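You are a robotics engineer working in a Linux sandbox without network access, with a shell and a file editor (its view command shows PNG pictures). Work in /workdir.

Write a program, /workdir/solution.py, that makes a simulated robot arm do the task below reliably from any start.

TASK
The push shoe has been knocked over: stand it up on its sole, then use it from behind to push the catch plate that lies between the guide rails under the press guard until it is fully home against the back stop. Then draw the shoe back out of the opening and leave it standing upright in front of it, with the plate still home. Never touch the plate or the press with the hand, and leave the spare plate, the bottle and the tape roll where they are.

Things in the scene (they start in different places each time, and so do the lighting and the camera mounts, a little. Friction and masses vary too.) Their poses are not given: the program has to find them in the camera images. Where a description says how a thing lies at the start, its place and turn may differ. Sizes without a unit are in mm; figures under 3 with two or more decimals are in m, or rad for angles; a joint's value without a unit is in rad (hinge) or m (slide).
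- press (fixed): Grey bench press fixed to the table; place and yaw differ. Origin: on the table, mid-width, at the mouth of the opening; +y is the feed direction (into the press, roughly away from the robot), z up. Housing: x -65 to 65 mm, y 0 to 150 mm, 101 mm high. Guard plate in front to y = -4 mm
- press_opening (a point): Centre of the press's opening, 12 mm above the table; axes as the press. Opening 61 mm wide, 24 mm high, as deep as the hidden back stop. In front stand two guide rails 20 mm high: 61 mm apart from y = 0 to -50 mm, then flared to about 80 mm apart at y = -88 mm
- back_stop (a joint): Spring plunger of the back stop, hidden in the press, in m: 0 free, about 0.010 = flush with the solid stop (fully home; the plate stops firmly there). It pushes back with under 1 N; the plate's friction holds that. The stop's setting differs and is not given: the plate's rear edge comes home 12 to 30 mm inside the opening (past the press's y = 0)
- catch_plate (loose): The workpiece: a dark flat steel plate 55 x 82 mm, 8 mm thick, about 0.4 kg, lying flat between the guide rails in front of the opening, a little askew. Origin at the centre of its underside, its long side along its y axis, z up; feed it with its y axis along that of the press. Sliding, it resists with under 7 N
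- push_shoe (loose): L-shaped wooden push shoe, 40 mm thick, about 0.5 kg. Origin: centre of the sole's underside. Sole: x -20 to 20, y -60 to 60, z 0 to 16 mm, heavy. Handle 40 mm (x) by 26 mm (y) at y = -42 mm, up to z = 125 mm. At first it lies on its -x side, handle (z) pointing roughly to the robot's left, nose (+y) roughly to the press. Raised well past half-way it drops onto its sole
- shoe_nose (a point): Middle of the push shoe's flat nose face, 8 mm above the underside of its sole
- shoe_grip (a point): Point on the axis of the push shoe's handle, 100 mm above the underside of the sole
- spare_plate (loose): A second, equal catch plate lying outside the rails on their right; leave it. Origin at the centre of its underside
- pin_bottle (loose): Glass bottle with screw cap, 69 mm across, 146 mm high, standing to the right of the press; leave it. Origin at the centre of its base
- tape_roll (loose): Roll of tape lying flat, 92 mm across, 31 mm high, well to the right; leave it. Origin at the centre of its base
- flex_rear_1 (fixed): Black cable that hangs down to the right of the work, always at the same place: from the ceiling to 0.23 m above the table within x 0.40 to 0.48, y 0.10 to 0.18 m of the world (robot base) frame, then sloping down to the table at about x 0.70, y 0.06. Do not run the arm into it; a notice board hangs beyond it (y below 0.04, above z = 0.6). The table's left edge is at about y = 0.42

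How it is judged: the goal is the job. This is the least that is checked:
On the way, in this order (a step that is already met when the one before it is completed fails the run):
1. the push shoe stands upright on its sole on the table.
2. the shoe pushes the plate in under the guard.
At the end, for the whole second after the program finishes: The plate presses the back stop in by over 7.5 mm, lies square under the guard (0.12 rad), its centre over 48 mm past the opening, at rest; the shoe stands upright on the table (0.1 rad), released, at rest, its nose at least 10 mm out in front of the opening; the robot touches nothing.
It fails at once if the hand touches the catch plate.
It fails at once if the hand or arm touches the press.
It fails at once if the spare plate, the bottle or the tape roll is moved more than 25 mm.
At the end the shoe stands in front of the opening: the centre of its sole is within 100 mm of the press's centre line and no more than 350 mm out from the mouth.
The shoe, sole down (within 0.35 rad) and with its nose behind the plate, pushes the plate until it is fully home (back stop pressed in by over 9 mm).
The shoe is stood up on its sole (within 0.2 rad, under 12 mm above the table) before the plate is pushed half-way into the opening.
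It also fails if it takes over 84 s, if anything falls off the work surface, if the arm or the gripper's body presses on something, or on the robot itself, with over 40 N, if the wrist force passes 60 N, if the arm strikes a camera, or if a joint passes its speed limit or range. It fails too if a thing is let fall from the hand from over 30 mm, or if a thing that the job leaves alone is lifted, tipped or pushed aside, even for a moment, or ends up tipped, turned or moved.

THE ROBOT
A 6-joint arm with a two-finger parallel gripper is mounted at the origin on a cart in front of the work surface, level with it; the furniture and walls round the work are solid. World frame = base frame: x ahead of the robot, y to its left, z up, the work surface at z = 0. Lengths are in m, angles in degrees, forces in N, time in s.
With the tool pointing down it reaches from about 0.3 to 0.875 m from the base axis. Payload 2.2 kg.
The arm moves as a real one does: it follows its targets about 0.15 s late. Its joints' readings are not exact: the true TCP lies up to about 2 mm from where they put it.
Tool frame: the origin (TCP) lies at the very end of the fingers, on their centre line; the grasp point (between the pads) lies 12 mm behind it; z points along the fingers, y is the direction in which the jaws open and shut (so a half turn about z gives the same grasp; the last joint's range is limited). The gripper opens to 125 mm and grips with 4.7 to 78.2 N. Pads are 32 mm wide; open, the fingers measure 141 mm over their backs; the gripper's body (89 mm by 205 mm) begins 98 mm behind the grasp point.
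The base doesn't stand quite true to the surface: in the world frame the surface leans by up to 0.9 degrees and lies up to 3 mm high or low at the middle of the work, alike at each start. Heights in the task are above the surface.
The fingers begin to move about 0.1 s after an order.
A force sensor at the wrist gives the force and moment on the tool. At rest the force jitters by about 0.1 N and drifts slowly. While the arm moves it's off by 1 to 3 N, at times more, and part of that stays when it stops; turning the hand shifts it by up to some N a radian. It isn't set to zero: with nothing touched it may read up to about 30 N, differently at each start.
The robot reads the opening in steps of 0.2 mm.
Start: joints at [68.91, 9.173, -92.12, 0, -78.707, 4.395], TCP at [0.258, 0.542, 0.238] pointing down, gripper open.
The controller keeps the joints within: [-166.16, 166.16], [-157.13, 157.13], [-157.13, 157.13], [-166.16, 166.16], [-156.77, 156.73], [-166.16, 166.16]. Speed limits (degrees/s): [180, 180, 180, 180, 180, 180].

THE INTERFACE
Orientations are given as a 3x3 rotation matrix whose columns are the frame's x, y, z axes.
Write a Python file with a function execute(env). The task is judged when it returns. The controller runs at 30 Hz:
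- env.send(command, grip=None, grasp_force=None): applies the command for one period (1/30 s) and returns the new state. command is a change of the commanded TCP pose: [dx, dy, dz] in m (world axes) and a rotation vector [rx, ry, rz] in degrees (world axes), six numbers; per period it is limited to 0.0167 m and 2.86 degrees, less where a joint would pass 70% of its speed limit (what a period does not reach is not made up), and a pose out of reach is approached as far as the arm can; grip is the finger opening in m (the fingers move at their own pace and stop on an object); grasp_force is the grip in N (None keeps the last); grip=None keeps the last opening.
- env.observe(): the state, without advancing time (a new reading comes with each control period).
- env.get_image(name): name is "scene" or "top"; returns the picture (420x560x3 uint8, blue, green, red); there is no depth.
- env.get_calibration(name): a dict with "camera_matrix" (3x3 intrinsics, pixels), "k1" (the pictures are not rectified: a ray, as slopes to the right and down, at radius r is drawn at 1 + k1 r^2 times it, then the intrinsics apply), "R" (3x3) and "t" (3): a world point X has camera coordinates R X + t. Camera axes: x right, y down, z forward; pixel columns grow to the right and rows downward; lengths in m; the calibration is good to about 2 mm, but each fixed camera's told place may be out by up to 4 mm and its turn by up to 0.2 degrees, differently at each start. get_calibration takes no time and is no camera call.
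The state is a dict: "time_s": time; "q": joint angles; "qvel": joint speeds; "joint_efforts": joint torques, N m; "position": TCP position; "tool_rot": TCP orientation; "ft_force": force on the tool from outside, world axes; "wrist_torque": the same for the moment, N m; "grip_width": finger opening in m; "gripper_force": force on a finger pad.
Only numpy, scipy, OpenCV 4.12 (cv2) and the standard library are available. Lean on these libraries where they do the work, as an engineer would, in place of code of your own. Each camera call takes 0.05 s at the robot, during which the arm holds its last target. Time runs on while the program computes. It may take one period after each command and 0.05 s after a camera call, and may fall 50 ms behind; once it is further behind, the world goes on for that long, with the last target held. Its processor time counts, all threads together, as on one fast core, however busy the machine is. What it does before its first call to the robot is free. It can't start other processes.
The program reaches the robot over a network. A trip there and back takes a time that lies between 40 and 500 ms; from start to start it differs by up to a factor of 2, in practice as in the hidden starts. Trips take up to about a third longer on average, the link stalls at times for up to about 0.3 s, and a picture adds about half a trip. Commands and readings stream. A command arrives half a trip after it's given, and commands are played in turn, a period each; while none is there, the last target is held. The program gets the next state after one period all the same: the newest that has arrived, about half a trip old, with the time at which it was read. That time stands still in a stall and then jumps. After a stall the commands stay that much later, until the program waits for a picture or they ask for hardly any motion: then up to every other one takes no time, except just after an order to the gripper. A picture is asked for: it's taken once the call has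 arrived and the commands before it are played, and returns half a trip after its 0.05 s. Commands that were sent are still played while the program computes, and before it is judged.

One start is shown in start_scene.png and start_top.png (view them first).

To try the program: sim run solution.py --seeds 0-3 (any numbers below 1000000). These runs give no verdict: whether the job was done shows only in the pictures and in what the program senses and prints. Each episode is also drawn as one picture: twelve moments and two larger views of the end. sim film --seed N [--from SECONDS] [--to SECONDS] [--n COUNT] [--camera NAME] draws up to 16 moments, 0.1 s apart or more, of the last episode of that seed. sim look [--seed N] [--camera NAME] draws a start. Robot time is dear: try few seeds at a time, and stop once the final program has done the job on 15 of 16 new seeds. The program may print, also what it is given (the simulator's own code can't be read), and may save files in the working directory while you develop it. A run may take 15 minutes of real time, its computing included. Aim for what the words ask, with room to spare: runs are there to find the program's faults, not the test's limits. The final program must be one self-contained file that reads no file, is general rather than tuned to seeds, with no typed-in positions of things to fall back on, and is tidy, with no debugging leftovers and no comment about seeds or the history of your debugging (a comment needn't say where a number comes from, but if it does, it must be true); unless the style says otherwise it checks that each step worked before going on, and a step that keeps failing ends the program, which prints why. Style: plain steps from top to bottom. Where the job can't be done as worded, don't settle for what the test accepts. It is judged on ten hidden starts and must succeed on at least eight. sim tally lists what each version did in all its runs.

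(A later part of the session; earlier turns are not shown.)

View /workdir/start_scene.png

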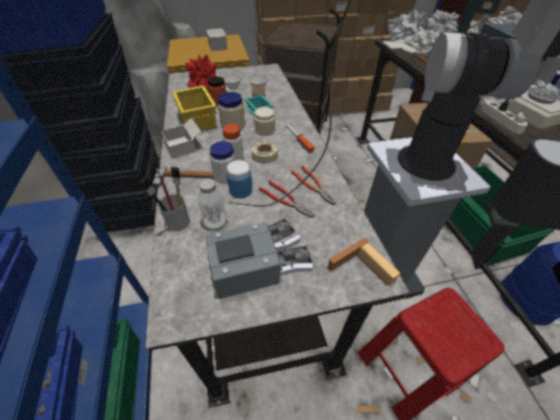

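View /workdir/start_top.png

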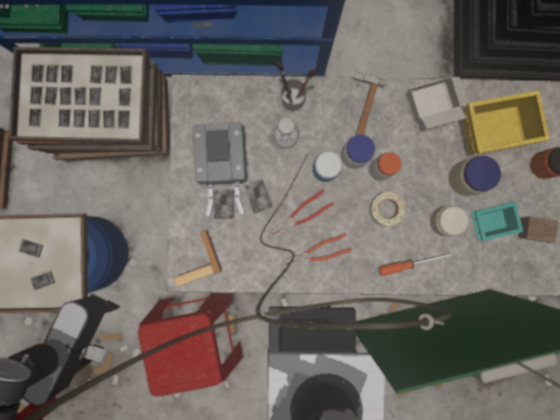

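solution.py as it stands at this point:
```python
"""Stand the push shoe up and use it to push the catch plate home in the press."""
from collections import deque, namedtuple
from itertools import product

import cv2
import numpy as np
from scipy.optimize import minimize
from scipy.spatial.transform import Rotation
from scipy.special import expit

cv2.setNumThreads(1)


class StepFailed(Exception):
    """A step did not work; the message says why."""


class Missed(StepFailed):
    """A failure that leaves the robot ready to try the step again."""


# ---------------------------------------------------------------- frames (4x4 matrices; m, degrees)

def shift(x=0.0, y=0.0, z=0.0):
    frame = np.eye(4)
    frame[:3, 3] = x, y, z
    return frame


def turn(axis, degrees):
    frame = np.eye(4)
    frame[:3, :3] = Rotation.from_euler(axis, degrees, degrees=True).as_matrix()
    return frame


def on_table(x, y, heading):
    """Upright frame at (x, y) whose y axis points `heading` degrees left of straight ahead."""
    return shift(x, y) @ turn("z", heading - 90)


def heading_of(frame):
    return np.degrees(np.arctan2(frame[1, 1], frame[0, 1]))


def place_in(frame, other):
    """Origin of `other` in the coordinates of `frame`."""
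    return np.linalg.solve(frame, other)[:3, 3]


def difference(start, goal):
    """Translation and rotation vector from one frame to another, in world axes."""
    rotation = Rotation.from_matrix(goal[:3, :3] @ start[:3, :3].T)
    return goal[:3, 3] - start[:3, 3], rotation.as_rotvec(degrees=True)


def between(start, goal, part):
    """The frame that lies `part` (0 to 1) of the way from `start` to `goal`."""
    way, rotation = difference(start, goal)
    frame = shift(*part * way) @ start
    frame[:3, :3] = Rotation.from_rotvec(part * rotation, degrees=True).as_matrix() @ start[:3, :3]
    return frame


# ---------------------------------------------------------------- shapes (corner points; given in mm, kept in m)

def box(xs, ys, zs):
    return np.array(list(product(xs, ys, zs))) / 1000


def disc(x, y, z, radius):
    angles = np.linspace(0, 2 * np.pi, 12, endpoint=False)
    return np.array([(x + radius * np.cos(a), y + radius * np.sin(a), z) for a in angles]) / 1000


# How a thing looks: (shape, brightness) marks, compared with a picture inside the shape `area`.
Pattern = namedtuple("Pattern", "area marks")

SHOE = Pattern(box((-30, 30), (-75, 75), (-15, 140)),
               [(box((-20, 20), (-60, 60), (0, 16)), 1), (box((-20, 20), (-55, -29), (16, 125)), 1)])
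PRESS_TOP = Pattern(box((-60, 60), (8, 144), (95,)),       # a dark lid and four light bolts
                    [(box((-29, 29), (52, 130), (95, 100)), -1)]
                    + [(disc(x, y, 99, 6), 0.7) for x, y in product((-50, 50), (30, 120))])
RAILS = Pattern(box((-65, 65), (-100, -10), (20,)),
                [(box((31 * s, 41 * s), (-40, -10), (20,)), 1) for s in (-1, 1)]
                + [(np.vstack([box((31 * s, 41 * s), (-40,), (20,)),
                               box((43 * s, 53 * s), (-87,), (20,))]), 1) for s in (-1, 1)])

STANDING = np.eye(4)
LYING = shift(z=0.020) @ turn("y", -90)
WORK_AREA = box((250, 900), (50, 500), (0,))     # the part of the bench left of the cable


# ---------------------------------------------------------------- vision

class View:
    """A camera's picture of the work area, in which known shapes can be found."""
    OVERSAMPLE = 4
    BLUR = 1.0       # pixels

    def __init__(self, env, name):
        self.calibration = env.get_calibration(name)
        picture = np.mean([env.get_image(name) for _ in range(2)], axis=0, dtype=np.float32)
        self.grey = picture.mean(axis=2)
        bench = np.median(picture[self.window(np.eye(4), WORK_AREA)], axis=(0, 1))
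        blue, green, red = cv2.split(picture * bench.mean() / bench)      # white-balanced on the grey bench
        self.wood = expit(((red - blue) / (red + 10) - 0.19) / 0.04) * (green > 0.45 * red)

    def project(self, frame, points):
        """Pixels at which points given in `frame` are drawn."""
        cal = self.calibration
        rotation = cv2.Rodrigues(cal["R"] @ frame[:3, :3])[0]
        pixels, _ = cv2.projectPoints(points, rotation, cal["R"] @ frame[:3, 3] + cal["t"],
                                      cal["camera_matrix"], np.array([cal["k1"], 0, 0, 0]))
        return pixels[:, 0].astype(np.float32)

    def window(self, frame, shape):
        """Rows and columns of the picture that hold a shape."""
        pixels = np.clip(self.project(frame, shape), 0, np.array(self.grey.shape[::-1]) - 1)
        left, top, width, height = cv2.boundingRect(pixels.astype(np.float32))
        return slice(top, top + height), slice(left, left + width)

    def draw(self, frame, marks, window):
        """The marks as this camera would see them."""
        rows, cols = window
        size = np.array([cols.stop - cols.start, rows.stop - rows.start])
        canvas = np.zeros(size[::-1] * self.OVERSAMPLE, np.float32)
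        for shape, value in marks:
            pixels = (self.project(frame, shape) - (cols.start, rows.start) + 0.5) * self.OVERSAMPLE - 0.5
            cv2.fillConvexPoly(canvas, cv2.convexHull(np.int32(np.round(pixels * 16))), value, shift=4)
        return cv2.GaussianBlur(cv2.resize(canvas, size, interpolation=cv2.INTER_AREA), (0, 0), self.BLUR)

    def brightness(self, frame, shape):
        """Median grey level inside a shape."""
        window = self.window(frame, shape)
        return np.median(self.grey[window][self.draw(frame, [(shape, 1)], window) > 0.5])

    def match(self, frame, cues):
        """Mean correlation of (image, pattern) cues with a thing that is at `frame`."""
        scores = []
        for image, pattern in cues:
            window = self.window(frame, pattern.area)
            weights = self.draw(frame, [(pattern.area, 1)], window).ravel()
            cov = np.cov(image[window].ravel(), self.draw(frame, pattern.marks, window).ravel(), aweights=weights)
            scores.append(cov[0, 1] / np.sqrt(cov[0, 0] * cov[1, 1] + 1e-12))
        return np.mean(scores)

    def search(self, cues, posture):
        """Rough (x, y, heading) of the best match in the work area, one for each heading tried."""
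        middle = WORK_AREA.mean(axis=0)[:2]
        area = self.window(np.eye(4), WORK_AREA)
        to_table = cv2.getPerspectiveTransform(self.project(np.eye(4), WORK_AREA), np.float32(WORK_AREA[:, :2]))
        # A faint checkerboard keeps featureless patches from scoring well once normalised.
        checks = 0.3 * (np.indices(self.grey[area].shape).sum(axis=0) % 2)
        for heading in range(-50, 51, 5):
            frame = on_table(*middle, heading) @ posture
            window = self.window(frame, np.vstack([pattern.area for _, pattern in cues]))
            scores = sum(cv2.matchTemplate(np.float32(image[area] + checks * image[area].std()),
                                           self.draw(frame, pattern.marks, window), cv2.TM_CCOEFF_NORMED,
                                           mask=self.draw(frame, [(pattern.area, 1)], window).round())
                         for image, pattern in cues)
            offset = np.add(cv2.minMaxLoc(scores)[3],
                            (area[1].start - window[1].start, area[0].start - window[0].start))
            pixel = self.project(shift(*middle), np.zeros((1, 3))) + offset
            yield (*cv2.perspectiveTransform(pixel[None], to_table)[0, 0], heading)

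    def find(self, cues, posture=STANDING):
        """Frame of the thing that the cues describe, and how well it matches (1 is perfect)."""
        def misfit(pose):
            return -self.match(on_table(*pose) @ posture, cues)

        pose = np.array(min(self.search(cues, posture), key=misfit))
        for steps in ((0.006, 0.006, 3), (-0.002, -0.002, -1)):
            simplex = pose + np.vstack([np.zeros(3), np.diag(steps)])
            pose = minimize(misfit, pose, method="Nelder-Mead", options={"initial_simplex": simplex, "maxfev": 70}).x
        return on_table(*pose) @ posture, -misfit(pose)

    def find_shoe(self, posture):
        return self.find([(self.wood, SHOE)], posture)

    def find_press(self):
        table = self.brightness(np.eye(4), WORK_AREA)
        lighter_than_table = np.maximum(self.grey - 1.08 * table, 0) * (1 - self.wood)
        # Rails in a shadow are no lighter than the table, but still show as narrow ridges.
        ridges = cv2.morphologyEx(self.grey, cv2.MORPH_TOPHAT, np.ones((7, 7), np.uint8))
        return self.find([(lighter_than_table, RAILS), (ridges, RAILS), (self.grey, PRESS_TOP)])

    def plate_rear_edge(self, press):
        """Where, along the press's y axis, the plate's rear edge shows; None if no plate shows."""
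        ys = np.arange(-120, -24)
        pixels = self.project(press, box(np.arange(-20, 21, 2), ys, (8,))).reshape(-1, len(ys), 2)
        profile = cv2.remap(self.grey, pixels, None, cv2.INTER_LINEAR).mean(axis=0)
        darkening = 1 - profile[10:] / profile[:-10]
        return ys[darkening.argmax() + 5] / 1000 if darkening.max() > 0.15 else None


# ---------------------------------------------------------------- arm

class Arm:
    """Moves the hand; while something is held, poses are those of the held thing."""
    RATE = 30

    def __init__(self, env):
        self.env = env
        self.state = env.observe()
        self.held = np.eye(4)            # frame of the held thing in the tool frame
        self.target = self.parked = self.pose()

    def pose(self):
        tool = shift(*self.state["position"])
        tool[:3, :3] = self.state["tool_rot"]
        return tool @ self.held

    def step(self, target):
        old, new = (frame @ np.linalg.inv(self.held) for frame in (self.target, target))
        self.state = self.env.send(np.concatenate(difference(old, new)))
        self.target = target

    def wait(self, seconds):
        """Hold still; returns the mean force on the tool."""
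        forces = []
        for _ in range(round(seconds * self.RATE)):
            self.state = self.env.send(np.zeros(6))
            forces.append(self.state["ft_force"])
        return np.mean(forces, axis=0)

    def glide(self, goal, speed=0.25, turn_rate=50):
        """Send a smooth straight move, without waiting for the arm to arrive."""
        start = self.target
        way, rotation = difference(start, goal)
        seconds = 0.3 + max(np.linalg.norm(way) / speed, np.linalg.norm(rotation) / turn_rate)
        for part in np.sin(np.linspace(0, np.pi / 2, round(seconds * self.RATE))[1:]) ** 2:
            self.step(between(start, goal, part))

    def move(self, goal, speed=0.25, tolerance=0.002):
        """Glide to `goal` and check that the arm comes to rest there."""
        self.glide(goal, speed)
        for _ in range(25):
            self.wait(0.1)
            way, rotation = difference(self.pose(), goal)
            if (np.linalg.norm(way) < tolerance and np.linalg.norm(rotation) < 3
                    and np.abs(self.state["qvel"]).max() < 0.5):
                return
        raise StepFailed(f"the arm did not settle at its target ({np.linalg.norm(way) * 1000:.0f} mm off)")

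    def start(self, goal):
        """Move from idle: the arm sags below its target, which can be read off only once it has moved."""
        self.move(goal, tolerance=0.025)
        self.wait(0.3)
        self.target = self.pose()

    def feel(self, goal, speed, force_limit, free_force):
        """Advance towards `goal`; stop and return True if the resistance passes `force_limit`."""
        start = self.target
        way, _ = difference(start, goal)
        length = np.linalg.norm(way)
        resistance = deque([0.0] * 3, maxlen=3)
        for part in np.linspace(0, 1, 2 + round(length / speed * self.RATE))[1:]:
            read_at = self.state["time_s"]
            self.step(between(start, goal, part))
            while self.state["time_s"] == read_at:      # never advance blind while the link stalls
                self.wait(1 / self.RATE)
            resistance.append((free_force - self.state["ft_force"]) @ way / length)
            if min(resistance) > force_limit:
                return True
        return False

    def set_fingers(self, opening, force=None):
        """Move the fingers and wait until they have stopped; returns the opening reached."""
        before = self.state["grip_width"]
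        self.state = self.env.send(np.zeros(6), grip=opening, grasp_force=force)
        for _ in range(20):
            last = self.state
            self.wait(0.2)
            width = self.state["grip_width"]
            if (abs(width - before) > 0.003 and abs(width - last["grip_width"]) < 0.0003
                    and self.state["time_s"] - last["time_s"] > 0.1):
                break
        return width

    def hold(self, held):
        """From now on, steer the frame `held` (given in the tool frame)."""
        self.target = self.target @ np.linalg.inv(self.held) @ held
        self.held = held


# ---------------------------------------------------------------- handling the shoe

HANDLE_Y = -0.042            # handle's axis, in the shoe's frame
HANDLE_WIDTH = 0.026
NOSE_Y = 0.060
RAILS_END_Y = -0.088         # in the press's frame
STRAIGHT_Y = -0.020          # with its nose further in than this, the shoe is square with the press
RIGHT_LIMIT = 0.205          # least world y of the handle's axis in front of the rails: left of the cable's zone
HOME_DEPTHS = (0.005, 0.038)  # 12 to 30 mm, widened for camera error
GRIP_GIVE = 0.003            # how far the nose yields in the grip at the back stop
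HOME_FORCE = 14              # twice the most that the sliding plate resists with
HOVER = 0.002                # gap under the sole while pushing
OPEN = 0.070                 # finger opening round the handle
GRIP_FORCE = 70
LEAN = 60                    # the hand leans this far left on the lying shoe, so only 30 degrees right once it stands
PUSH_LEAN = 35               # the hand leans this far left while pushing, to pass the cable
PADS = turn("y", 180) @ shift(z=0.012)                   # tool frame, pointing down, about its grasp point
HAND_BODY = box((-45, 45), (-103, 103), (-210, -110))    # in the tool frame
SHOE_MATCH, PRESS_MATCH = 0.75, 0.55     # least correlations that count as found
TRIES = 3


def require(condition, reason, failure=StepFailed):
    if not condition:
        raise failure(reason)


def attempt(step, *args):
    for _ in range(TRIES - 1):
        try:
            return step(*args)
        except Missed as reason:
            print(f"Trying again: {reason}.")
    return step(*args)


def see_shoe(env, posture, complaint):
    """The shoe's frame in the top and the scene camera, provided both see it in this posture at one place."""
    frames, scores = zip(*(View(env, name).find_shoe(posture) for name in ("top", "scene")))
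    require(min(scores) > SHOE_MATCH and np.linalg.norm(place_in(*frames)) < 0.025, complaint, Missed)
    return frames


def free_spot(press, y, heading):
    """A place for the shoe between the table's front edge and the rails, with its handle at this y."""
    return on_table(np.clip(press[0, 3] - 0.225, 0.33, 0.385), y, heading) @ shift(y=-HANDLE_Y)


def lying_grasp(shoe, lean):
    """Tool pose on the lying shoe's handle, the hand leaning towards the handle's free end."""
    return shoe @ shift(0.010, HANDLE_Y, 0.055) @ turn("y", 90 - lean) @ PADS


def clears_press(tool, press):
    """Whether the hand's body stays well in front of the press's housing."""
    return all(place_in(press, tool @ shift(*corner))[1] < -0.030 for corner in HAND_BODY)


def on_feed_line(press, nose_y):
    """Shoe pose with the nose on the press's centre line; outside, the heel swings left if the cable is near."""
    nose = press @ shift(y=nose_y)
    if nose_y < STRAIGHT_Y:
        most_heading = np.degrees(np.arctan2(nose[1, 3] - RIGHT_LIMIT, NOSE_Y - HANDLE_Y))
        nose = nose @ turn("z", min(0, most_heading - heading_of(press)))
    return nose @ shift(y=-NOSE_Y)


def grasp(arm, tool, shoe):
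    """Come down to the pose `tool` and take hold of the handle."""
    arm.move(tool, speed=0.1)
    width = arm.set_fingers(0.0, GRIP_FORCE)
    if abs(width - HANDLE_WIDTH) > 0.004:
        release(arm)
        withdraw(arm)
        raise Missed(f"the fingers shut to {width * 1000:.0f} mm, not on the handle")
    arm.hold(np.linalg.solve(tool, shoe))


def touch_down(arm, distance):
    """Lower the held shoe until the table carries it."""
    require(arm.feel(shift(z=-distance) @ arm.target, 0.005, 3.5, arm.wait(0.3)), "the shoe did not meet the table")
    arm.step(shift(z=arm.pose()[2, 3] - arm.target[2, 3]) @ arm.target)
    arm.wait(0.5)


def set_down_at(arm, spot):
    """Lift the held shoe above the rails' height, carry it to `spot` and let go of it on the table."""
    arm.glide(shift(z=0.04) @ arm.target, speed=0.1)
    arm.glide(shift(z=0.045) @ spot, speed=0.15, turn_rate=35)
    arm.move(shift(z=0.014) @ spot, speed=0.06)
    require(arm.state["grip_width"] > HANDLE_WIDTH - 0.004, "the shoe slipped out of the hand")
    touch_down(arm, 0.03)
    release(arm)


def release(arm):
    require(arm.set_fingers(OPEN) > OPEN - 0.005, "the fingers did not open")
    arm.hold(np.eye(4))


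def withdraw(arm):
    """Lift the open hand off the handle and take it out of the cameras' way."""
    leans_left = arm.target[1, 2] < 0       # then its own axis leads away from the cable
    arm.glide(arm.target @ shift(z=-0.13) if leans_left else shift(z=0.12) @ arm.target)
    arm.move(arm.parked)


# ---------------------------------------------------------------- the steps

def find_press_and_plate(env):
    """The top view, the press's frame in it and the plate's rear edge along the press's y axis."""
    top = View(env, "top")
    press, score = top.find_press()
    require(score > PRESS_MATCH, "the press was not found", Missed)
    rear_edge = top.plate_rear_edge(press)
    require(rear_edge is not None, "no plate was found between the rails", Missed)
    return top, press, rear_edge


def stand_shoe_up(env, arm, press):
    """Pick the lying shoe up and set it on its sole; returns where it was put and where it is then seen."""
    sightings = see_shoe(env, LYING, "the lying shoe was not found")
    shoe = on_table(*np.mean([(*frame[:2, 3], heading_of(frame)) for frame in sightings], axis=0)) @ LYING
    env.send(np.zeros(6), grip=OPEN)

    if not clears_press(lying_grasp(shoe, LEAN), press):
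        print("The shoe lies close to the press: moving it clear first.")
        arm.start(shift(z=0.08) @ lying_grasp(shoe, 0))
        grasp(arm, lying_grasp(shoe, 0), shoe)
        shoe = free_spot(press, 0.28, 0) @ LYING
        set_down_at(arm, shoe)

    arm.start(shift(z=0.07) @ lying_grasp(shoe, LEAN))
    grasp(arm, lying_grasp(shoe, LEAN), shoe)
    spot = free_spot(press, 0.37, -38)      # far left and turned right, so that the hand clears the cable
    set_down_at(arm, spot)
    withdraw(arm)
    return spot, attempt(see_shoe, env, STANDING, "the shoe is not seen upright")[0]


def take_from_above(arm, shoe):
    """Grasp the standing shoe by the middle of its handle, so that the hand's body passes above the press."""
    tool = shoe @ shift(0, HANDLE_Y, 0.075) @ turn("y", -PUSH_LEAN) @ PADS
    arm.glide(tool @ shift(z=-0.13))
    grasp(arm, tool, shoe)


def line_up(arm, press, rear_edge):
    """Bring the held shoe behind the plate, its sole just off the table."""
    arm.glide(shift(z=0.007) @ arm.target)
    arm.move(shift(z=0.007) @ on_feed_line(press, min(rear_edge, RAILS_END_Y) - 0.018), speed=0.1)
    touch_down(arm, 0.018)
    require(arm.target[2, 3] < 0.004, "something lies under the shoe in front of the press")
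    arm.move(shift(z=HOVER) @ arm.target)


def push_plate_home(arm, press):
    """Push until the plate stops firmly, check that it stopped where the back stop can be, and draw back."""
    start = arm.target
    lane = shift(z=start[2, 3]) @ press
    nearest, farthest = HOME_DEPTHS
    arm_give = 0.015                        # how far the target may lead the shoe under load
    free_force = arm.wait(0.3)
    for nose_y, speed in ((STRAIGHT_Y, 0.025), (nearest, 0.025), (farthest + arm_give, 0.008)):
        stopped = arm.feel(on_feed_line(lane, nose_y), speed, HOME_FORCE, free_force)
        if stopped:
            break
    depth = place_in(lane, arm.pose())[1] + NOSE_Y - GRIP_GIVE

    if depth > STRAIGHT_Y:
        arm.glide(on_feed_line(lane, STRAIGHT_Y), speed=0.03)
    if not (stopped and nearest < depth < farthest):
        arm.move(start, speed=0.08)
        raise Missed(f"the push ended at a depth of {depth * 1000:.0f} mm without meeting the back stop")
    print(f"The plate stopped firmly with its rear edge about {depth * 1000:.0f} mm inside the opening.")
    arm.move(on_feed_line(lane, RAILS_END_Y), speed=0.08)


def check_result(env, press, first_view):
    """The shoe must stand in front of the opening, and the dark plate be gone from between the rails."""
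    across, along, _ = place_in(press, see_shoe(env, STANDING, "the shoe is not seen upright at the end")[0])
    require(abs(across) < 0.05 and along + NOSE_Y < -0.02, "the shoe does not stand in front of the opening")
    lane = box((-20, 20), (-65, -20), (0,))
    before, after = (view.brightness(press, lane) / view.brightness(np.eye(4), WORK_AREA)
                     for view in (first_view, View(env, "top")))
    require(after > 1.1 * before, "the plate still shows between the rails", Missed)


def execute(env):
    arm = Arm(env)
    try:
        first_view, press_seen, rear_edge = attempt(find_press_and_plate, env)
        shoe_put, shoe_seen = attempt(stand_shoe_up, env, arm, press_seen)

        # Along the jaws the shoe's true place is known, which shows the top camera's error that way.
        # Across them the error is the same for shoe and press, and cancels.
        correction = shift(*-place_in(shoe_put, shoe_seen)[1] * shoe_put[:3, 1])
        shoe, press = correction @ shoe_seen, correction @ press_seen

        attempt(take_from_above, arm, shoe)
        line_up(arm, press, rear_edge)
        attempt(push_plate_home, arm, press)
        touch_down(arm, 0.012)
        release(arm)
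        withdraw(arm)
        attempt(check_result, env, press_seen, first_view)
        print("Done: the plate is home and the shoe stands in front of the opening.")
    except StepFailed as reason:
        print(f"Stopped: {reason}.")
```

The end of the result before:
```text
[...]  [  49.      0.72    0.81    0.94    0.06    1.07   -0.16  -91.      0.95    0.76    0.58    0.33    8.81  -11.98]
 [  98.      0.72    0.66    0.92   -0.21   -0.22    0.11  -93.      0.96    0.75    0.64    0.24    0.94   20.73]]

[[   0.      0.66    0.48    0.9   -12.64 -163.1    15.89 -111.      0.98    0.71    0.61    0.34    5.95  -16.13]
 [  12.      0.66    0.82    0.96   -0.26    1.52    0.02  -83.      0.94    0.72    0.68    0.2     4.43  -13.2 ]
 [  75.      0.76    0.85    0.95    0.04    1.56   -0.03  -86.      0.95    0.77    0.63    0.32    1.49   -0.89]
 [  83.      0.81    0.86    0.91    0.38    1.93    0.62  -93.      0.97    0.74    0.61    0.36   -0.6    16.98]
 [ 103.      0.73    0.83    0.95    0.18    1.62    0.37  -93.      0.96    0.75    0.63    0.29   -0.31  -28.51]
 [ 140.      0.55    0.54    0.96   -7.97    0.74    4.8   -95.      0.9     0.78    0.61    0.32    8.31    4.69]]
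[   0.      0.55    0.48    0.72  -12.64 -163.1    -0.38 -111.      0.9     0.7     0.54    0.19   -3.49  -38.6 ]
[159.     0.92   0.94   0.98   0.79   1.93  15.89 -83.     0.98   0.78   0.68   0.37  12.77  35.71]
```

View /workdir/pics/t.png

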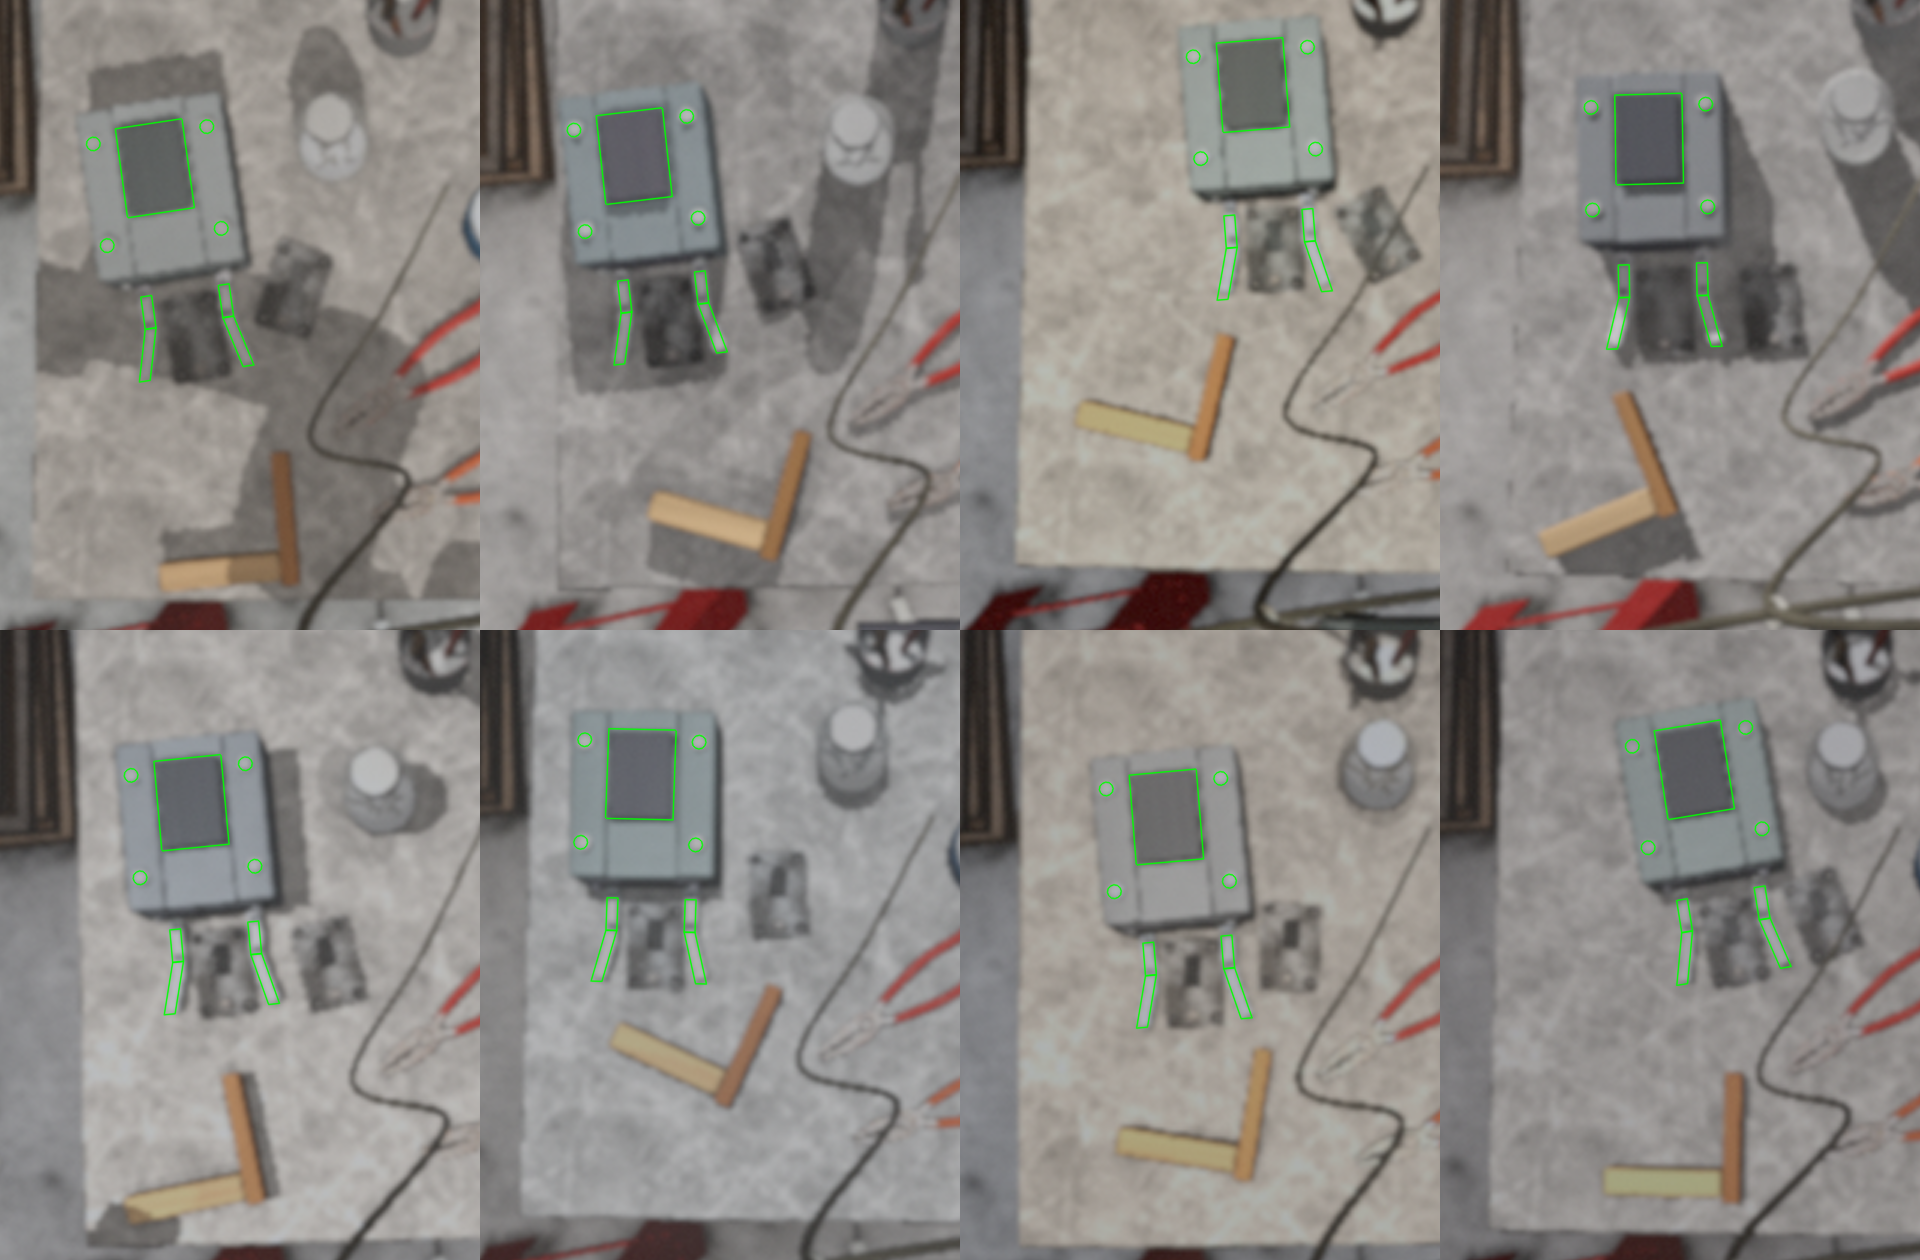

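```bash
cd /workdir; sed -i 's/= 0.75, 0.55 /= 0.75, 0.45 /' solution.py; sim run solution.py --seeds 501 | grep -v printed:; sim run solution.py --seeds 600-607 | grep -v printed:
```

```text
seed 501: ran (53.28 s, 1.6 s of it while the program computed)
  peaks (forces smoothed over 0.04 s; joint_speed as a share of its limit): {'wrist_N': 19.04, 'joint_speed': 0.33}
    The plate stopped firmly with its rear edge about 33 mm inside the opening.
    Done: the plate is home and the shoe stands in front of the opening.
seed 501 drawn, picture: /workdir/pics/film_45_501.png
1 run
seed 600: ran (54.61 s, 1.63 s of it while the program computed)
  peaks (forces smoothed over 0.04 s; joint_speed as a share of its limit): {'wrist_N': 19.59, 'joint_speed': 0.35}
    The plate stopped firmly with its rear edge about 33 mm inside the opening.
    Done: the plate is home and the shoe stands in front of the opening.
seed 601: ran (53.73 s, 1.54 s of it while the program computed)
  peaks (forces smoothed over 0.04 s; joint_speed as a share of its limit): {'wrist_N': 19.76, 'joint_speed': 0.33}
    The plate stopped firmly with its rear edge about 35 mm inside the opening.
    Done: the plate is home and the shoe stands in front of the opening.
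seed 602: ran (53.59 s, 1.62 s of it while the program computed)
  peaks (forces smoothed over 0.04 s; joint_speed as a share of its limit): {'wrist_N': 19.16, 'joint_speed': 0.33}
    The plate stopped firmly with its rear edge about 25 mm inside the opening.
    Done: the plate is home and the shoe stands in front of the opening.
seed 603: ran (49.51 s, 1.57 s of it while the program computed)
  peaks (forces smoothed over 0.04 s; joint_speed as a share of its limit): {'wrist_N': 18.01, 'joint_speed': 0.34}
    The plate stopped firmly with its rear edge about 27 mm inside the opening.
    Done: the plate is home and the shoe stands in front of the opening.
seed 604: ran (51.71 s, 1.62 s of it while the program computed)
  peaks (forces smoothed over 0.04 s; joint_speed as a share of its limit): {'wrist_N': 20.39, 'joint_speed': 0.33}
    The plate stopped firmly with its rear edge about 16 mm inside the opening.
    Done: the plate is home and the shoe stands in front of the opening.
seed 605: ran (49.27 s, 1.63 s of it while the program computed)
  peaks (forces smoothed over 0.04 s; joint_speed as a share of its limit): {'wrist_N': 19.04, 'joint_speed': 0.33}
    The plate stopped firmly with its rear edge about 21 mm inside the opening.
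    Done: the plate is home and the shoe stands in front of the opening.
seed 606: ran (60.43 s, 1.6 s of it while the program computed)
  peaks (forces smoothed over 0.04 s; joint_speed as a share of its limit): {'wrist_N': 19.02, 'joint_speed': 0.33}
    The shoe lies close to the press: moving it clear first.
    The plate stopped firmly with its rear edge about 12 mm inside the opening.
    Done: the plate is home and the shoe stands in front of the opening.
seed 607: ran (49.95 s, 1.66 s of it while the program computed)
  peaks (forces smoothed over 0.04 s; joint_speed as a share of its limit): {'wrist_N': 19.63, 'joint_speed': 0.33}
    The plate stopped firmly with its rear edge about 19 mm inside the opening.
    Done: the plate is home and the shoe stands in front of the opening.
seed 600 drawn, picture: /workdir/pics/film_53_600.png
seed 601 drawn, picture: /workdir/pics/film_53_601.png
seed 602 drawn, picture: /workdir/pics/film_53_602.png
seed 603 drawn, picture: /workdir/pics/film_53_603.png
seed 604 drawn, picture: /workdir/pics/film_53_604.png
seed 605 drawn, picture: /workdir/pics/film_53_605.png
seed 606 drawn, picture: /workdir/pics/film_53_606.png
seed 607 drawn, picture: /workdir/pics/film_53_607.png
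8 run
```

```bash
cd /workdir; sed -i 's/(0.005, 0.038)/(0.005, 0.044)/' solution.py; sim run solution.py --seeds 700-707 | grep -v -e printed: -e drawn; sim run solution.py --seeds 708-715 | grep -v -e printed: -e drawn; python3 - <<'E'
import cv2,glob,numpy as np
o=[cv2.resize(cv2.imread(glob.glob(f'pics/film_*_{s}.png')[0])[765:1005,160:440],None,fx=1.7,fy=1.7,interpolation=cv2.INTER_CUBIC) for s in range(700,716)]
cv2.imwrite('pics/ends.png',np.vstack([np.hstack(o[i:i+4]) for i in range(0,16,4)]))
E
sim tally; sed -n '/handling the shoe/,$p' solution.py
```

View /workdir/pics/ends.png

```text
seed 700: ran (51.08 s, 1.56 s of it while the program computed)
  peaks (forces smoothed over 0.04 s; joint_speed as a share of its limit): {'wrist_N': 18.45, 'joint_speed': 0.33}
    The plate stopped firmly with its rear edge about 21 mm inside the opening.
    Done: the plate is home and the shoe stands in front of the opening.
seed 701: ran (49.16 s, 1.62 s of it while the program computed)
  peaks (forces smoothed over 0.04 s; joint_speed as a share of its limit): {'wrist_N': 18.89, 'joint_speed': 0.34}
    The plate stopped firmly with its rear edge about 16 mm inside the opening.
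    Done: the plate is home and the shoe stands in front of the opening.
seed 702: ran (52.59 s, 1.52 s of it while the program computed)
  peaks (forces smoothed over 0.04 s; joint_speed as a share of its limit): {'wrist_N': 20.66, 'joint_speed': 0.33}
    The plate stopped firmly with its rear edge about 17 mm inside the opening.
    Done: the plate is home and the shoe stands in front of the opening.
seed 703: ran (52.2 s, 1.58 s of it while the program computed)
  peaks (forces smoothed over 0.04 s; joint_speed as a share of its limit): {'wrist_N': 19.45, 'joint_speed': 0.33}
    The plate stopped firmly with its rear edge about 30 mm inside the opening.
    Done: the plate is home and the shoe stands in front of the opening.
seed 704: ran (51.63 s, 1.62 s of it while the program computed)
  peaks (forces smoothed over 0.04 s; joint_speed as a share of its limit): {'wrist_N': 19.09, 'joint_speed': 0.33}
    The plate stopped firmly with its rear edge about 23 mm inside the opening.
    Done: the plate is home and the shoe stands in front of the opening.
seed 705: ran (51.71 s, 1.54 s of it while the program computed)
  peaks (forces smoothed over 0.04 s; joint_speed as a share of its limit): {'wrist_N': 18.54, 'joint_speed': 0.33}
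    The plate stopped firmly with its rear edge about 29 mm inside the opening.
    Done: the plate is home and the shoe stands in front of the opening.
seed 706: ran (52.26 s, 1.6 s of it while the program computed)
  peaks (forces smoothed over 0.04 s; joint_speed as a share of its limit): {'wrist_N': 18.98, 'joint_speed': 0.37}
    The plate stopped firmly with its rear edge about 28 mm inside the opening.
    Done: the plate is home and the shoe stands in front of the opening.
seed 707: ran (48.88 s, 1.57 s of it while the program computed)
  peaks (forces smoothed over 0.04 s; joint_speed as a share of its limit): {'wrist_N': 18.93, 'joint_speed': 0.34}
    The plate stopped firmly with its rear edge about 20 mm inside the opening.
    Done: the plate is home and the shoe stands in front of the opening.
8 run
seed 708: ran (55.45 s, 1.53 s of it while the program computed)
  peaks (forces smoothed over 0.04 s; joint_speed as a share of its limit): {'wrist_N': 20.03, 'joint_speed': 0.33}
    The plate stopped firmly with its rear edge about 29 mm inside the opening.
    Done: the plate is home and the shoe stands in front of the opening.
seed 709: ran (51.12 s, 1.57 s of it while the program computed)
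  peaks (forces smoothed over 0.04 s; joint_speed as a share of its limit): {'wrist_N': 19.76, 'joint_speed': 0.36}
    The plate stopped firmly with its rear edge about 21 mm inside the opening.
    Done: the plate is home and the shoe stands in front of the opening.
seed 710: ran (49.87 s, 1.58 s of it while the program computed)
  peaks (forces smoothed over 0.04 s; joint_speed as a share of its limit): {'wrist_N': 18.81, 'joint_speed': 0.33}
    The plate stopped firmly with its rear edge about 16 mm inside the opening.
    Done: the plate is home and the shoe stands in front of the opening.
seed 711: ran (47.88 s, 1.67 s of it while the program computed)
  peaks (forces smoothed over 0.04 s; joint_speed as a share of its limit): {'wrist_N': 19.48, 'joint_speed': 0.34}
    The plate stopped firmly with its rear edge about 16 mm inside the opening.
    Done: the plate is home and the shoe stands in front of the opening.
seed 712: ran (51.55 s, 1.51 s of it while the program computed)
  peaks (forces smoothed over 0.04 s; joint_speed as a share of its limit): {'wrist_N': 19.77, 'joint_speed': 0.32}
    The plate stopped firmly with its rear edge about 29 mm inside the opening.
    Done: the plate is home and the shoe stands in front of the opening.
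seed 713: ran (52.26 s, 1.66 s of it while the program computed)
  peaks (forces smoothed over 0.04 s; joint_speed as a share of its limit): {'wrist_N': 18.99, 'joint_speed': 0.33}
    The plate stopped firmly with its rear edge about 27 mm inside the opening.
    Done: the plate is home and the shoe stands in front of the opening.
seed 714: ran (64.59 s, 1.59 s of it while the program computed)
  peaks (forces smoothed over 0.04 s; joint_speed as a share of its limit): {'wrist_N': 20.01, 'joint_speed': 0.33}
    The shoe lies close to the press: moving it clear first.
    The plate stopped firmly with its rear edge about 15 mm inside the opening.
    Done: the plate is home and the shoe stands in front of the opening.
seed 715: ran (51.68 s, 1.58 s of it while the program computed)
  peaks (forces smoothed over 0.04 s; joint_speed as a share of its limit): {'wrist_N': 18.41, 'joint_speed': 0.33}
    The plate stopped firmly with its rear edge about 26 mm inside the opening.
    Done: the plate is home and the shoe stands in front of the opening.
8 run
version 1, cap.py: 10 runs, on seeds 0-7,204,501; peak wrist force 1 N, highest fall 0 mm, largest shift of a thing to be left alone 0 mm
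version 2, t0.py: 1 runs, on seeds 0; peak wrist force 1 N, highest fall 0 mm, largest shift of a thing to be left alone 0 mm
version 3, dev.py: 1 runs, on seeds 0; peak wrist force 18 N, highest fall 0 mm, largest shift of a thing to be left alone 0 mm
version 4, dev.py: 3 runs, on seeds 1,3,7; peak wrist force 22 N, highest fall 0 mm, largest shift of a thing to be left alone 0 mm
version 5, dev2.py: 1 runs, on seeds 5; peak wrist force 24 N, highest fall 0 mm, largest shift of a thing to be left alone 0 mm
version 6, solution.py: 6 runs, on seeds 100-105; peak wrist force 22 N, highest fall 0 mm, largest shift of a thing to be left alone 0 mm
version 7, solution.py: 8 runs, on seeds 200-207; peak wrist force 42 N, highest fall 0 mm, largest shift of a thing to be left alone 0 mm
version 8, dev.py: 3 runs, on seeds 301,333,335; peak wrist force 29 N, highest fall 0 mm, largest shift of a thing to be left alone 0 mm
version 9, dev.py: 3 runs, on seeds 204,333,356; peak wrist force 20 N, highest fall 0 mm, largest shift of a thing to be left alone 0 mm
version 10, solution.py: 8 runs, on seeds 500-507; peak wrist force 20 N, highest fall 0 mm, largest shift of a thing to be left alone 0 mm
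version 11, solution.py: 9 runs, on seeds 501,600-607; peak wrist force 20 N, highest fall 0 mm, largest shift of a thing to be left alone 0 mm
version 12, solution.py as it stands: 16 runs, on seeds 700-715; peak wrist force 21 N, highest fall 0 mm, largest shift of a thing to be left alone 0 mm
# ---------------------------------------------------------------- handling the shoe

HANDLE_Y = -0.042            # handle's axis, in the shoe's frame
HANDLE_WIDTH = 0.026
NOSE_Y = 0.060
RAILS_END_Y = -0.088         # in the press's frame
STRAIGHT_Y = -0.020          # with its nose further in than this, the shoe is square with the press
RIGHT_LIMIT = 0.205          # least world y of the handle's axis in front of the rails: left of the cable's zone
HOME_DEPTHS = (0.005, 0.044)  # 12 to 30 mm, widened for camera error
GRIP_GIVE = 0.003            # how far the nose yields in the grip at the back stop
HOME_FORCE = 14              # twice the most that the sliding plate resists with
HOVER = 0.002                # gap under the sole while pushing
OPEN = 0.070                 # finger opening round the handle
GRIP_FORCE = 70
LEAN = 60                    # the hand leans this far left on the lying shoe, so only 30 degrees right once it stands
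PUSH_LEAN = 35               # the hand leans this far left while pushing, to pass the cable
PADS = turn("y", 180) @ shift(z=0.012)                   # tool frame, pointing down, about its grasp point
HAND_BODY = box((-45, 45), (-103, 103), (-210, -110))    # in the tool frame
SHOE_MATCH, PRESS_MATCH = 0.75, 0.45     # least correlations that count as found
TRIES = 3


def require(condition, reason, failure=StepFailed):
    if not condition:
        raise failure(reason)


def attempt(step, *args):
    for _ in range(TRIES - 1):
        try:
            return step(*args)
        except Missed as reason:
            print(f"Trying again: {reason}.")
    return step(*args)


def see_shoe(env, posture, complaint):
    """The shoe's frame in the top and the scene camera, provided both see it in this posture at one place."""
    frames, scores = zip(*(View(env, name).find_shoe(posture) for name in ("top", "scene")))
    require(min(scores) > SHOE_MATCH and np.linalg.norm(place_in(*frames)) < 0.025, complaint, Missed)
    return frames


def free_spot(press, y, heading):
    """A place for the shoe between the table's front edge and the rails, with its handle at this y."""
    return on_table(np.clip(press[0, 3] - 0.225, 0.33, 0.385), y, heading) @ shift(y=-HANDLE_Y)


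def lying_grasp(shoe, lean):
    """Tool pose on the lying shoe's handle, the hand leaning towards the handle's free end."""
    return shoe @ shift(0.010, HANDLE_Y, 0.055) @ turn("y", 90 - lean) @ PADS


def clears_press(tool, press):
    """Whether the hand's body stays well in front of the press's housing."""
    return all(place_in(press, tool @ shift(*corner))[1] < -0.030 for corner in HAND_BODY)


def on_feed_line(press, nose_y):
    """Shoe pose with the nose on the press's centre line; outside, the heel swings left if the cable is near."""
    nose = press @ shift(y=nose_y)
    if nose_y < STRAIGHT_Y:
        most_heading = np.degrees(np.arctan2(nose[1, 3] - RIGHT_LIMIT, NOSE_Y - HANDLE_Y))
        nose = nose @ turn("z", min(0, most_heading - heading_of(press)))
    return nose @ shift(y=-NOSE_Y)


def grasp(arm, tool, shoe):
    """Come down to the pose `tool` and take hold of the handle."""
    arm.move(tool, speed=0.1)
    width = arm.set_fingers(0.0, GRIP_FORCE)
    if abs(width - HANDLE_WIDTH) > 0.004:
        release(arm)
        withdraw(arm)
        raise Missed(f"the fingers shut to {width * 1000:.0f} mm, not on the handle")
    arm.hold(np.linalg.solve(tool, shoe))


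def touch_down(arm, distance):
    """Lower the held shoe until the table carries it."""
    require(arm.feel(shift(z=-distance) @ arm.target, 0.005, 3.5, arm.wait(0.3)), "the shoe did not meet the table")
    arm.step(shift(z=arm.pose()[2, 3] - arm.target[2, 3]) @ arm.target)
    arm.wait(0.5)


def set_down_at(arm, spot):
    """Lift the held shoe above the rails' height, carry it to `spot` and let go of it on the table."""
    arm.glide(shift(z=0.04) @ arm.target, speed=0.1)
    arm.glide(shift(z=0.045) @ spot, speed=0.15, turn_rate=35)
    arm.move(shift(z=0.014) @ spot, speed=0.06)
    require(arm.state["grip_width"] > HANDLE_WIDTH - 0.004, "the shoe slipped out of the hand")
    touch_down(arm, 0.03)
    release(arm)


def release(arm):
    require(arm.set_fingers(OPEN) > OPEN - 0.005, "the fingers did not open")
    arm.hold(np.eye(4))


def withdraw(arm):
    """Lift the open hand off the handle and take it out of the cameras' way."""
    leans_left = arm.target[1, 2] < 0       # then its own axis leads away from the cable
    arm.glide(arm.target @ shift(z=-0.13) if leans_left else shift(z=0.12) @ arm.target)
    arm.move(arm.parked)


# ---------------------------------------------------------------- the steps

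def find_press_and_plate(env):
    """The top view, the press's frame in it and the plate's rear edge along the press's y axis."""
    top = View(env, "top")
    press, score = top.find_press()
    require(score > PRESS_MATCH, "the press was not found", Missed)
    rear_edge = top.plate_rear_edge(press)
    require(rear_edge is not None, "no plate was found between the rails", Missed)
    return top, press, rear_edge


def stand_shoe_up(env, arm, press):
    """Pick the lying shoe up and set it on its sole; returns where it was put and where it is then seen."""
    sightings = see_shoe(env, LYING, "the lying shoe was not found")
    shoe = on_table(*np.mean([(*frame[:2, 3], heading_of(frame)) for frame in sightings], axis=0)) @ LYING
    env.send(np.zeros(6), grip=OPEN)

    if not clears_press(lying_grasp(shoe, LEAN), press):
        print("The shoe lies close to the press: moving it clear first.")
        arm.start(shift(z=0.08) @ lying_grasp(shoe, 0))
        grasp(arm, lying_grasp(shoe, 0), shoe)
        shoe = free_spot(press, 0.28, 0) @ LYING
        set_down_at(arm, shoe)

    arm.start(shift(z=0.07) @ lying_grasp(shoe, LEAN))
    grasp(arm, lying_grasp(shoe, LEAN), shoe)
    spot = free_spot(press, 0.37, -38)      # far left and turned right, so that the hand clears the cable
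    set_down_at(arm, spot)
    withdraw(arm)
    return spot, attempt(see_shoe, env, STANDING, "the shoe is not seen upright")[0]


def take_from_above(arm, shoe):
    """Grasp the standing shoe by the middle of its handle, so that the hand's body passes above the press."""
    tool = shoe @ shift(0, HANDLE_Y, 0.075) @ turn("y", -PUSH_LEAN) @ PADS
    arm.glide(tool @ shift(z=-0.13))
    grasp(arm, tool, shoe)


def line_up(arm, press, rear_edge):
    """Bring the held shoe behind the plate, its sole just off the table."""
    arm.glide(shift(z=0.007) @ arm.target)
    arm.move(shift(z=0.007) @ on_feed_line(press, min(rear_edge, RAILS_END_Y) - 0.018), speed=0.1)
    touch_down(arm, 0.018)
    require(arm.target[2, 3] < 0.004, "something lies under the shoe in front of the press")
    arm.move(shift(z=HOVER) @ arm.target)


def push_plate_home(arm, press):
    """Push until the plate stops firmly, check that it stopped where the back stop can be, and draw back."""
    start = arm.target
    lane = shift(z=start[2, 3]) @ press
    nearest, farthest = HOME_DEPTHS
    arm_give = 0.015                        # how far the target may lead the shoe under load
    free_force = arm.wait(0.3)
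    for nose_y, speed in ((STRAIGHT_Y, 0.025), (nearest, 0.025), (farthest + arm_give, 0.008)):
        stopped = arm.feel(on_feed_line(lane, nose_y), speed, HOME_FORCE, free_force)
        if stopped:
            break
    depth = place_in(lane, arm.pose())[1] + NOSE_Y - GRIP_GIVE

    if depth > STRAIGHT_Y:
        arm.glide(on_feed_line(lane, STRAIGHT_Y), speed=0.03)
    if not (stopped and nearest < depth < farthest):
        arm.move(start, speed=0.08)
        raise Missed(f"the push ended at a depth of {depth * 1000:.0f} mm without meeting the back stop")
    print(f"The plate stopped firmly with its rear edge about {depth * 1000:.0f} mm inside the opening.")
    arm.move(on_feed_line(lane, RAILS_END_Y), speed=0.08)


def check_result(env, press, first_view):
    """The shoe must stand in front of the opening, and the dark plate be gone from between the rails."""
    across, along, _ = place_in(press, see_shoe(env, STANDING, "the shoe is not seen upright at the end")[0])
    require(abs(across) < 0.05 and along + NOSE_Y < -0.02, "the shoe does not stand in front of the opening")
    lane = box((-20, 20), (-65, -20), (0,))
    before, after = (view.brightness(press, lane) / view.brightness(np.eye(4), WORK_AREA)
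                     for view in (first_view, View(env, "top")))
    require(after > 1.1 * before, "the plate still shows between the rails", Missed)


def execute(env):
    arm = Arm(env)
    try:
        first_view, press_seen, rear_edge = attempt(find_press_and_plate, env)
        shoe_put, shoe_seen = attempt(stand_shoe_up, env, arm, press_seen)

        # Along the jaws the shoe's true place is known, which shows the top camera's error that way.
        # Across them the error is the same for shoe and press, and cancels.
        correction = shift(*-place_in(shoe_put, shoe_seen)[1] * shoe_put[:3, 1])
        shoe, press = correction @ shoe_seen, correction @ press_seen

        attempt(take_from_above, arm, shoe)
        line_up(arm, press, rear_edge)
        attempt(push_plate_home, arm, press)
        touch_down(arm, 0.012)
        release(arm)
        withdraw(arm)
        attempt(check_result, env, press_seen, first_view)
        print("Done: the plate is home and the shoe stands in front of the opening.")
    except StepFailed as reason:
        print(f"Stopped: {reason}.")
```

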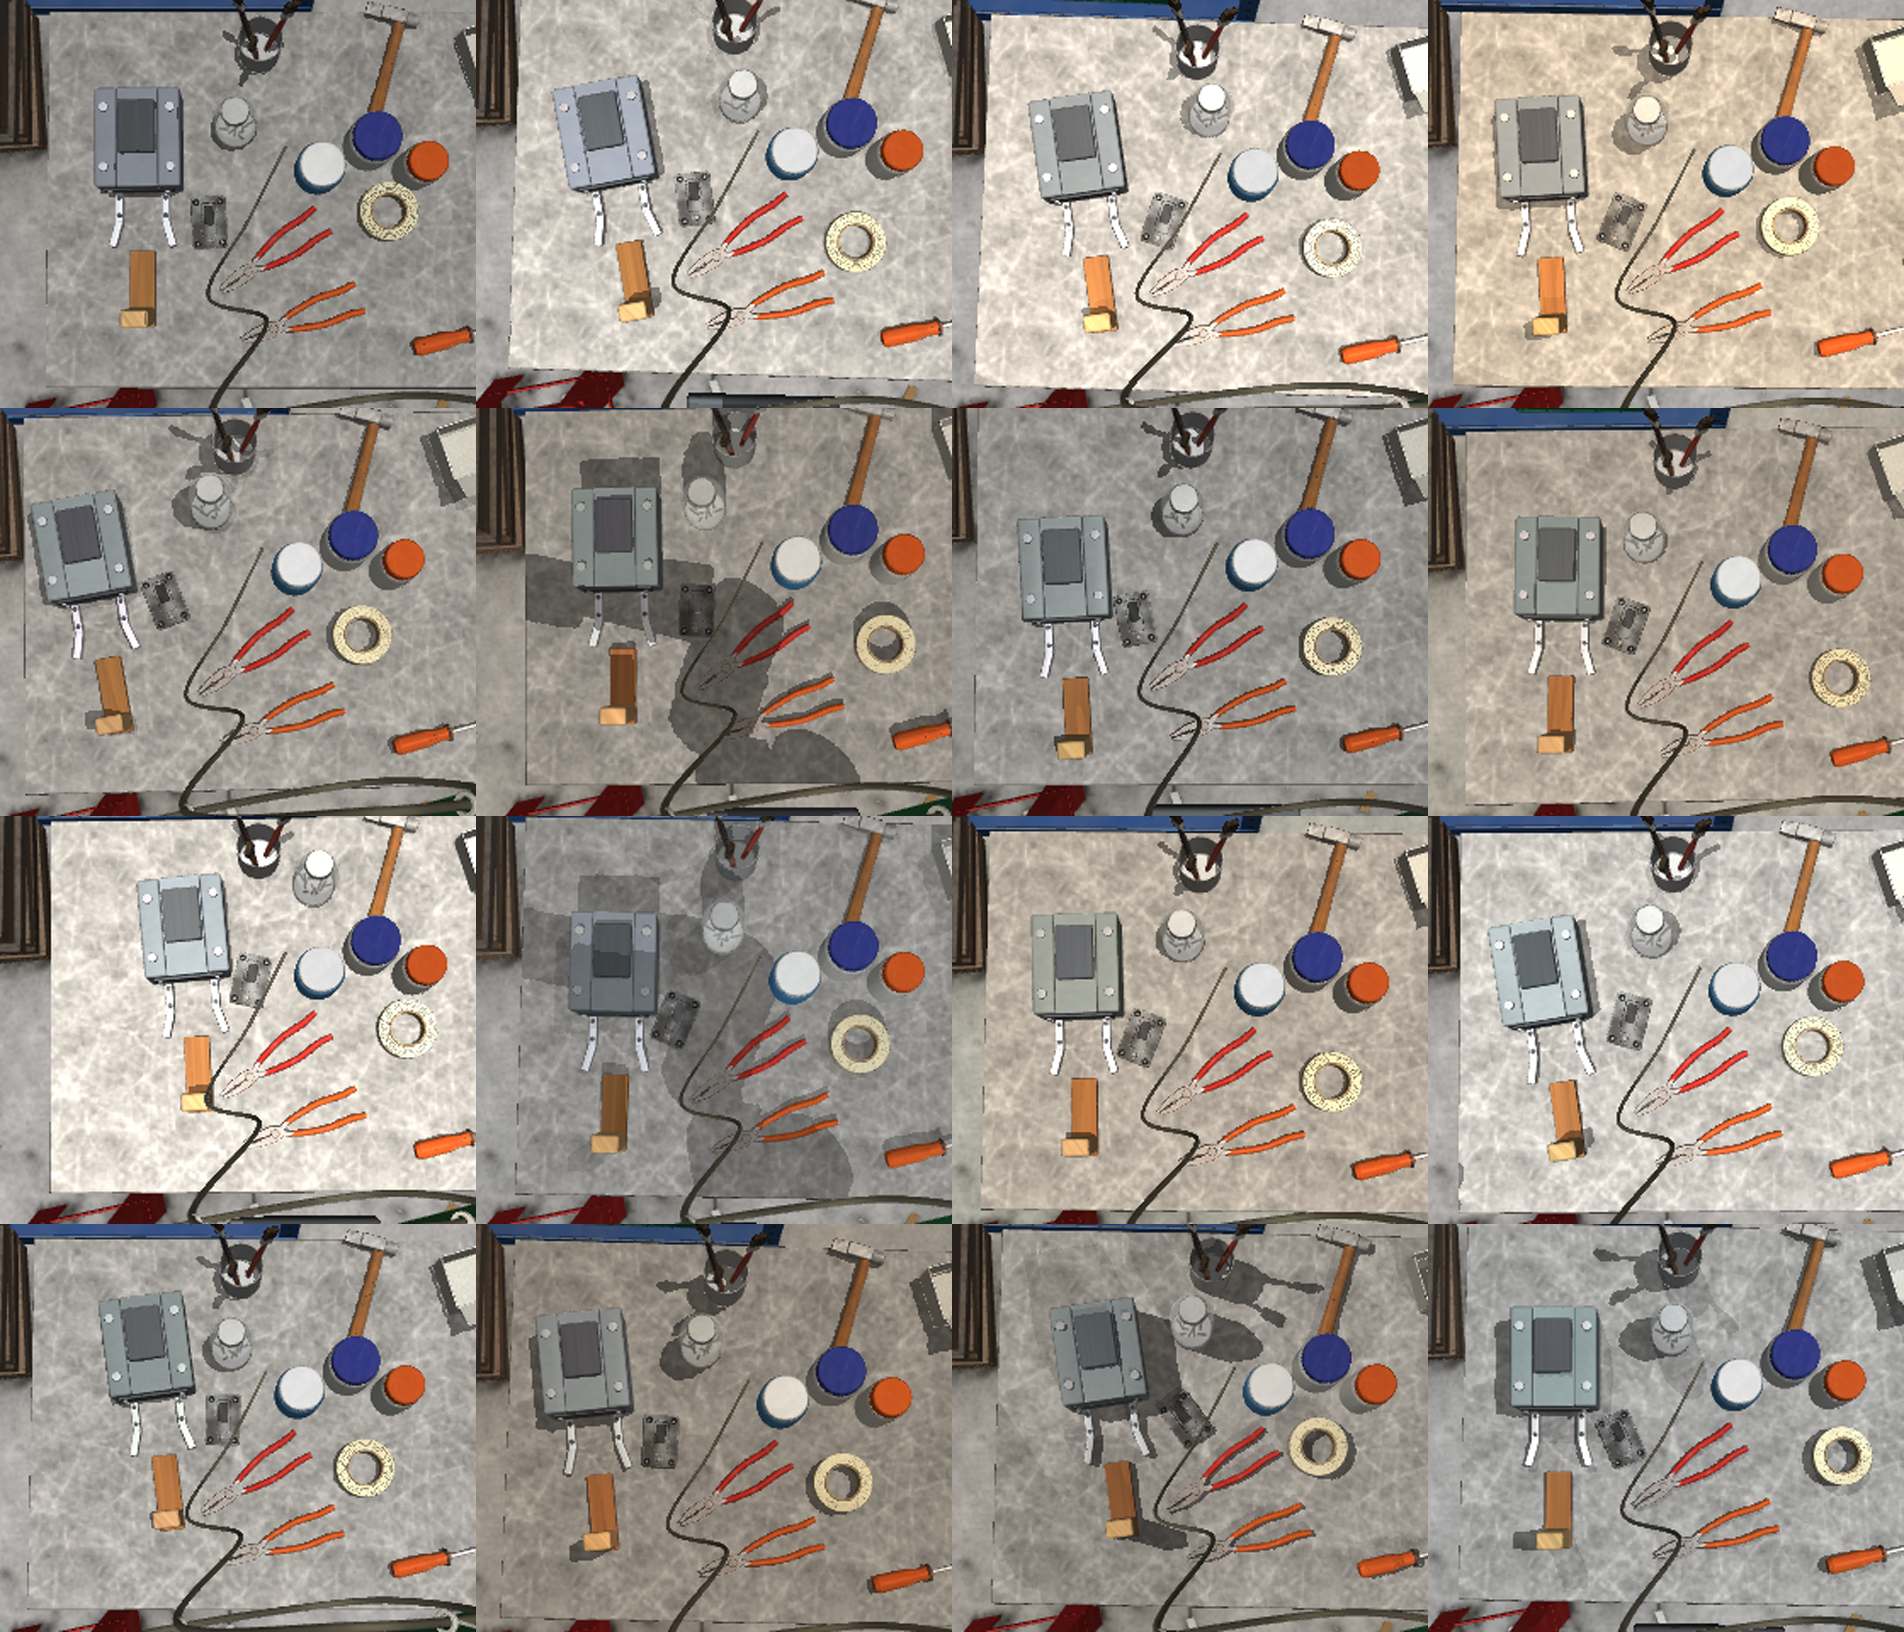

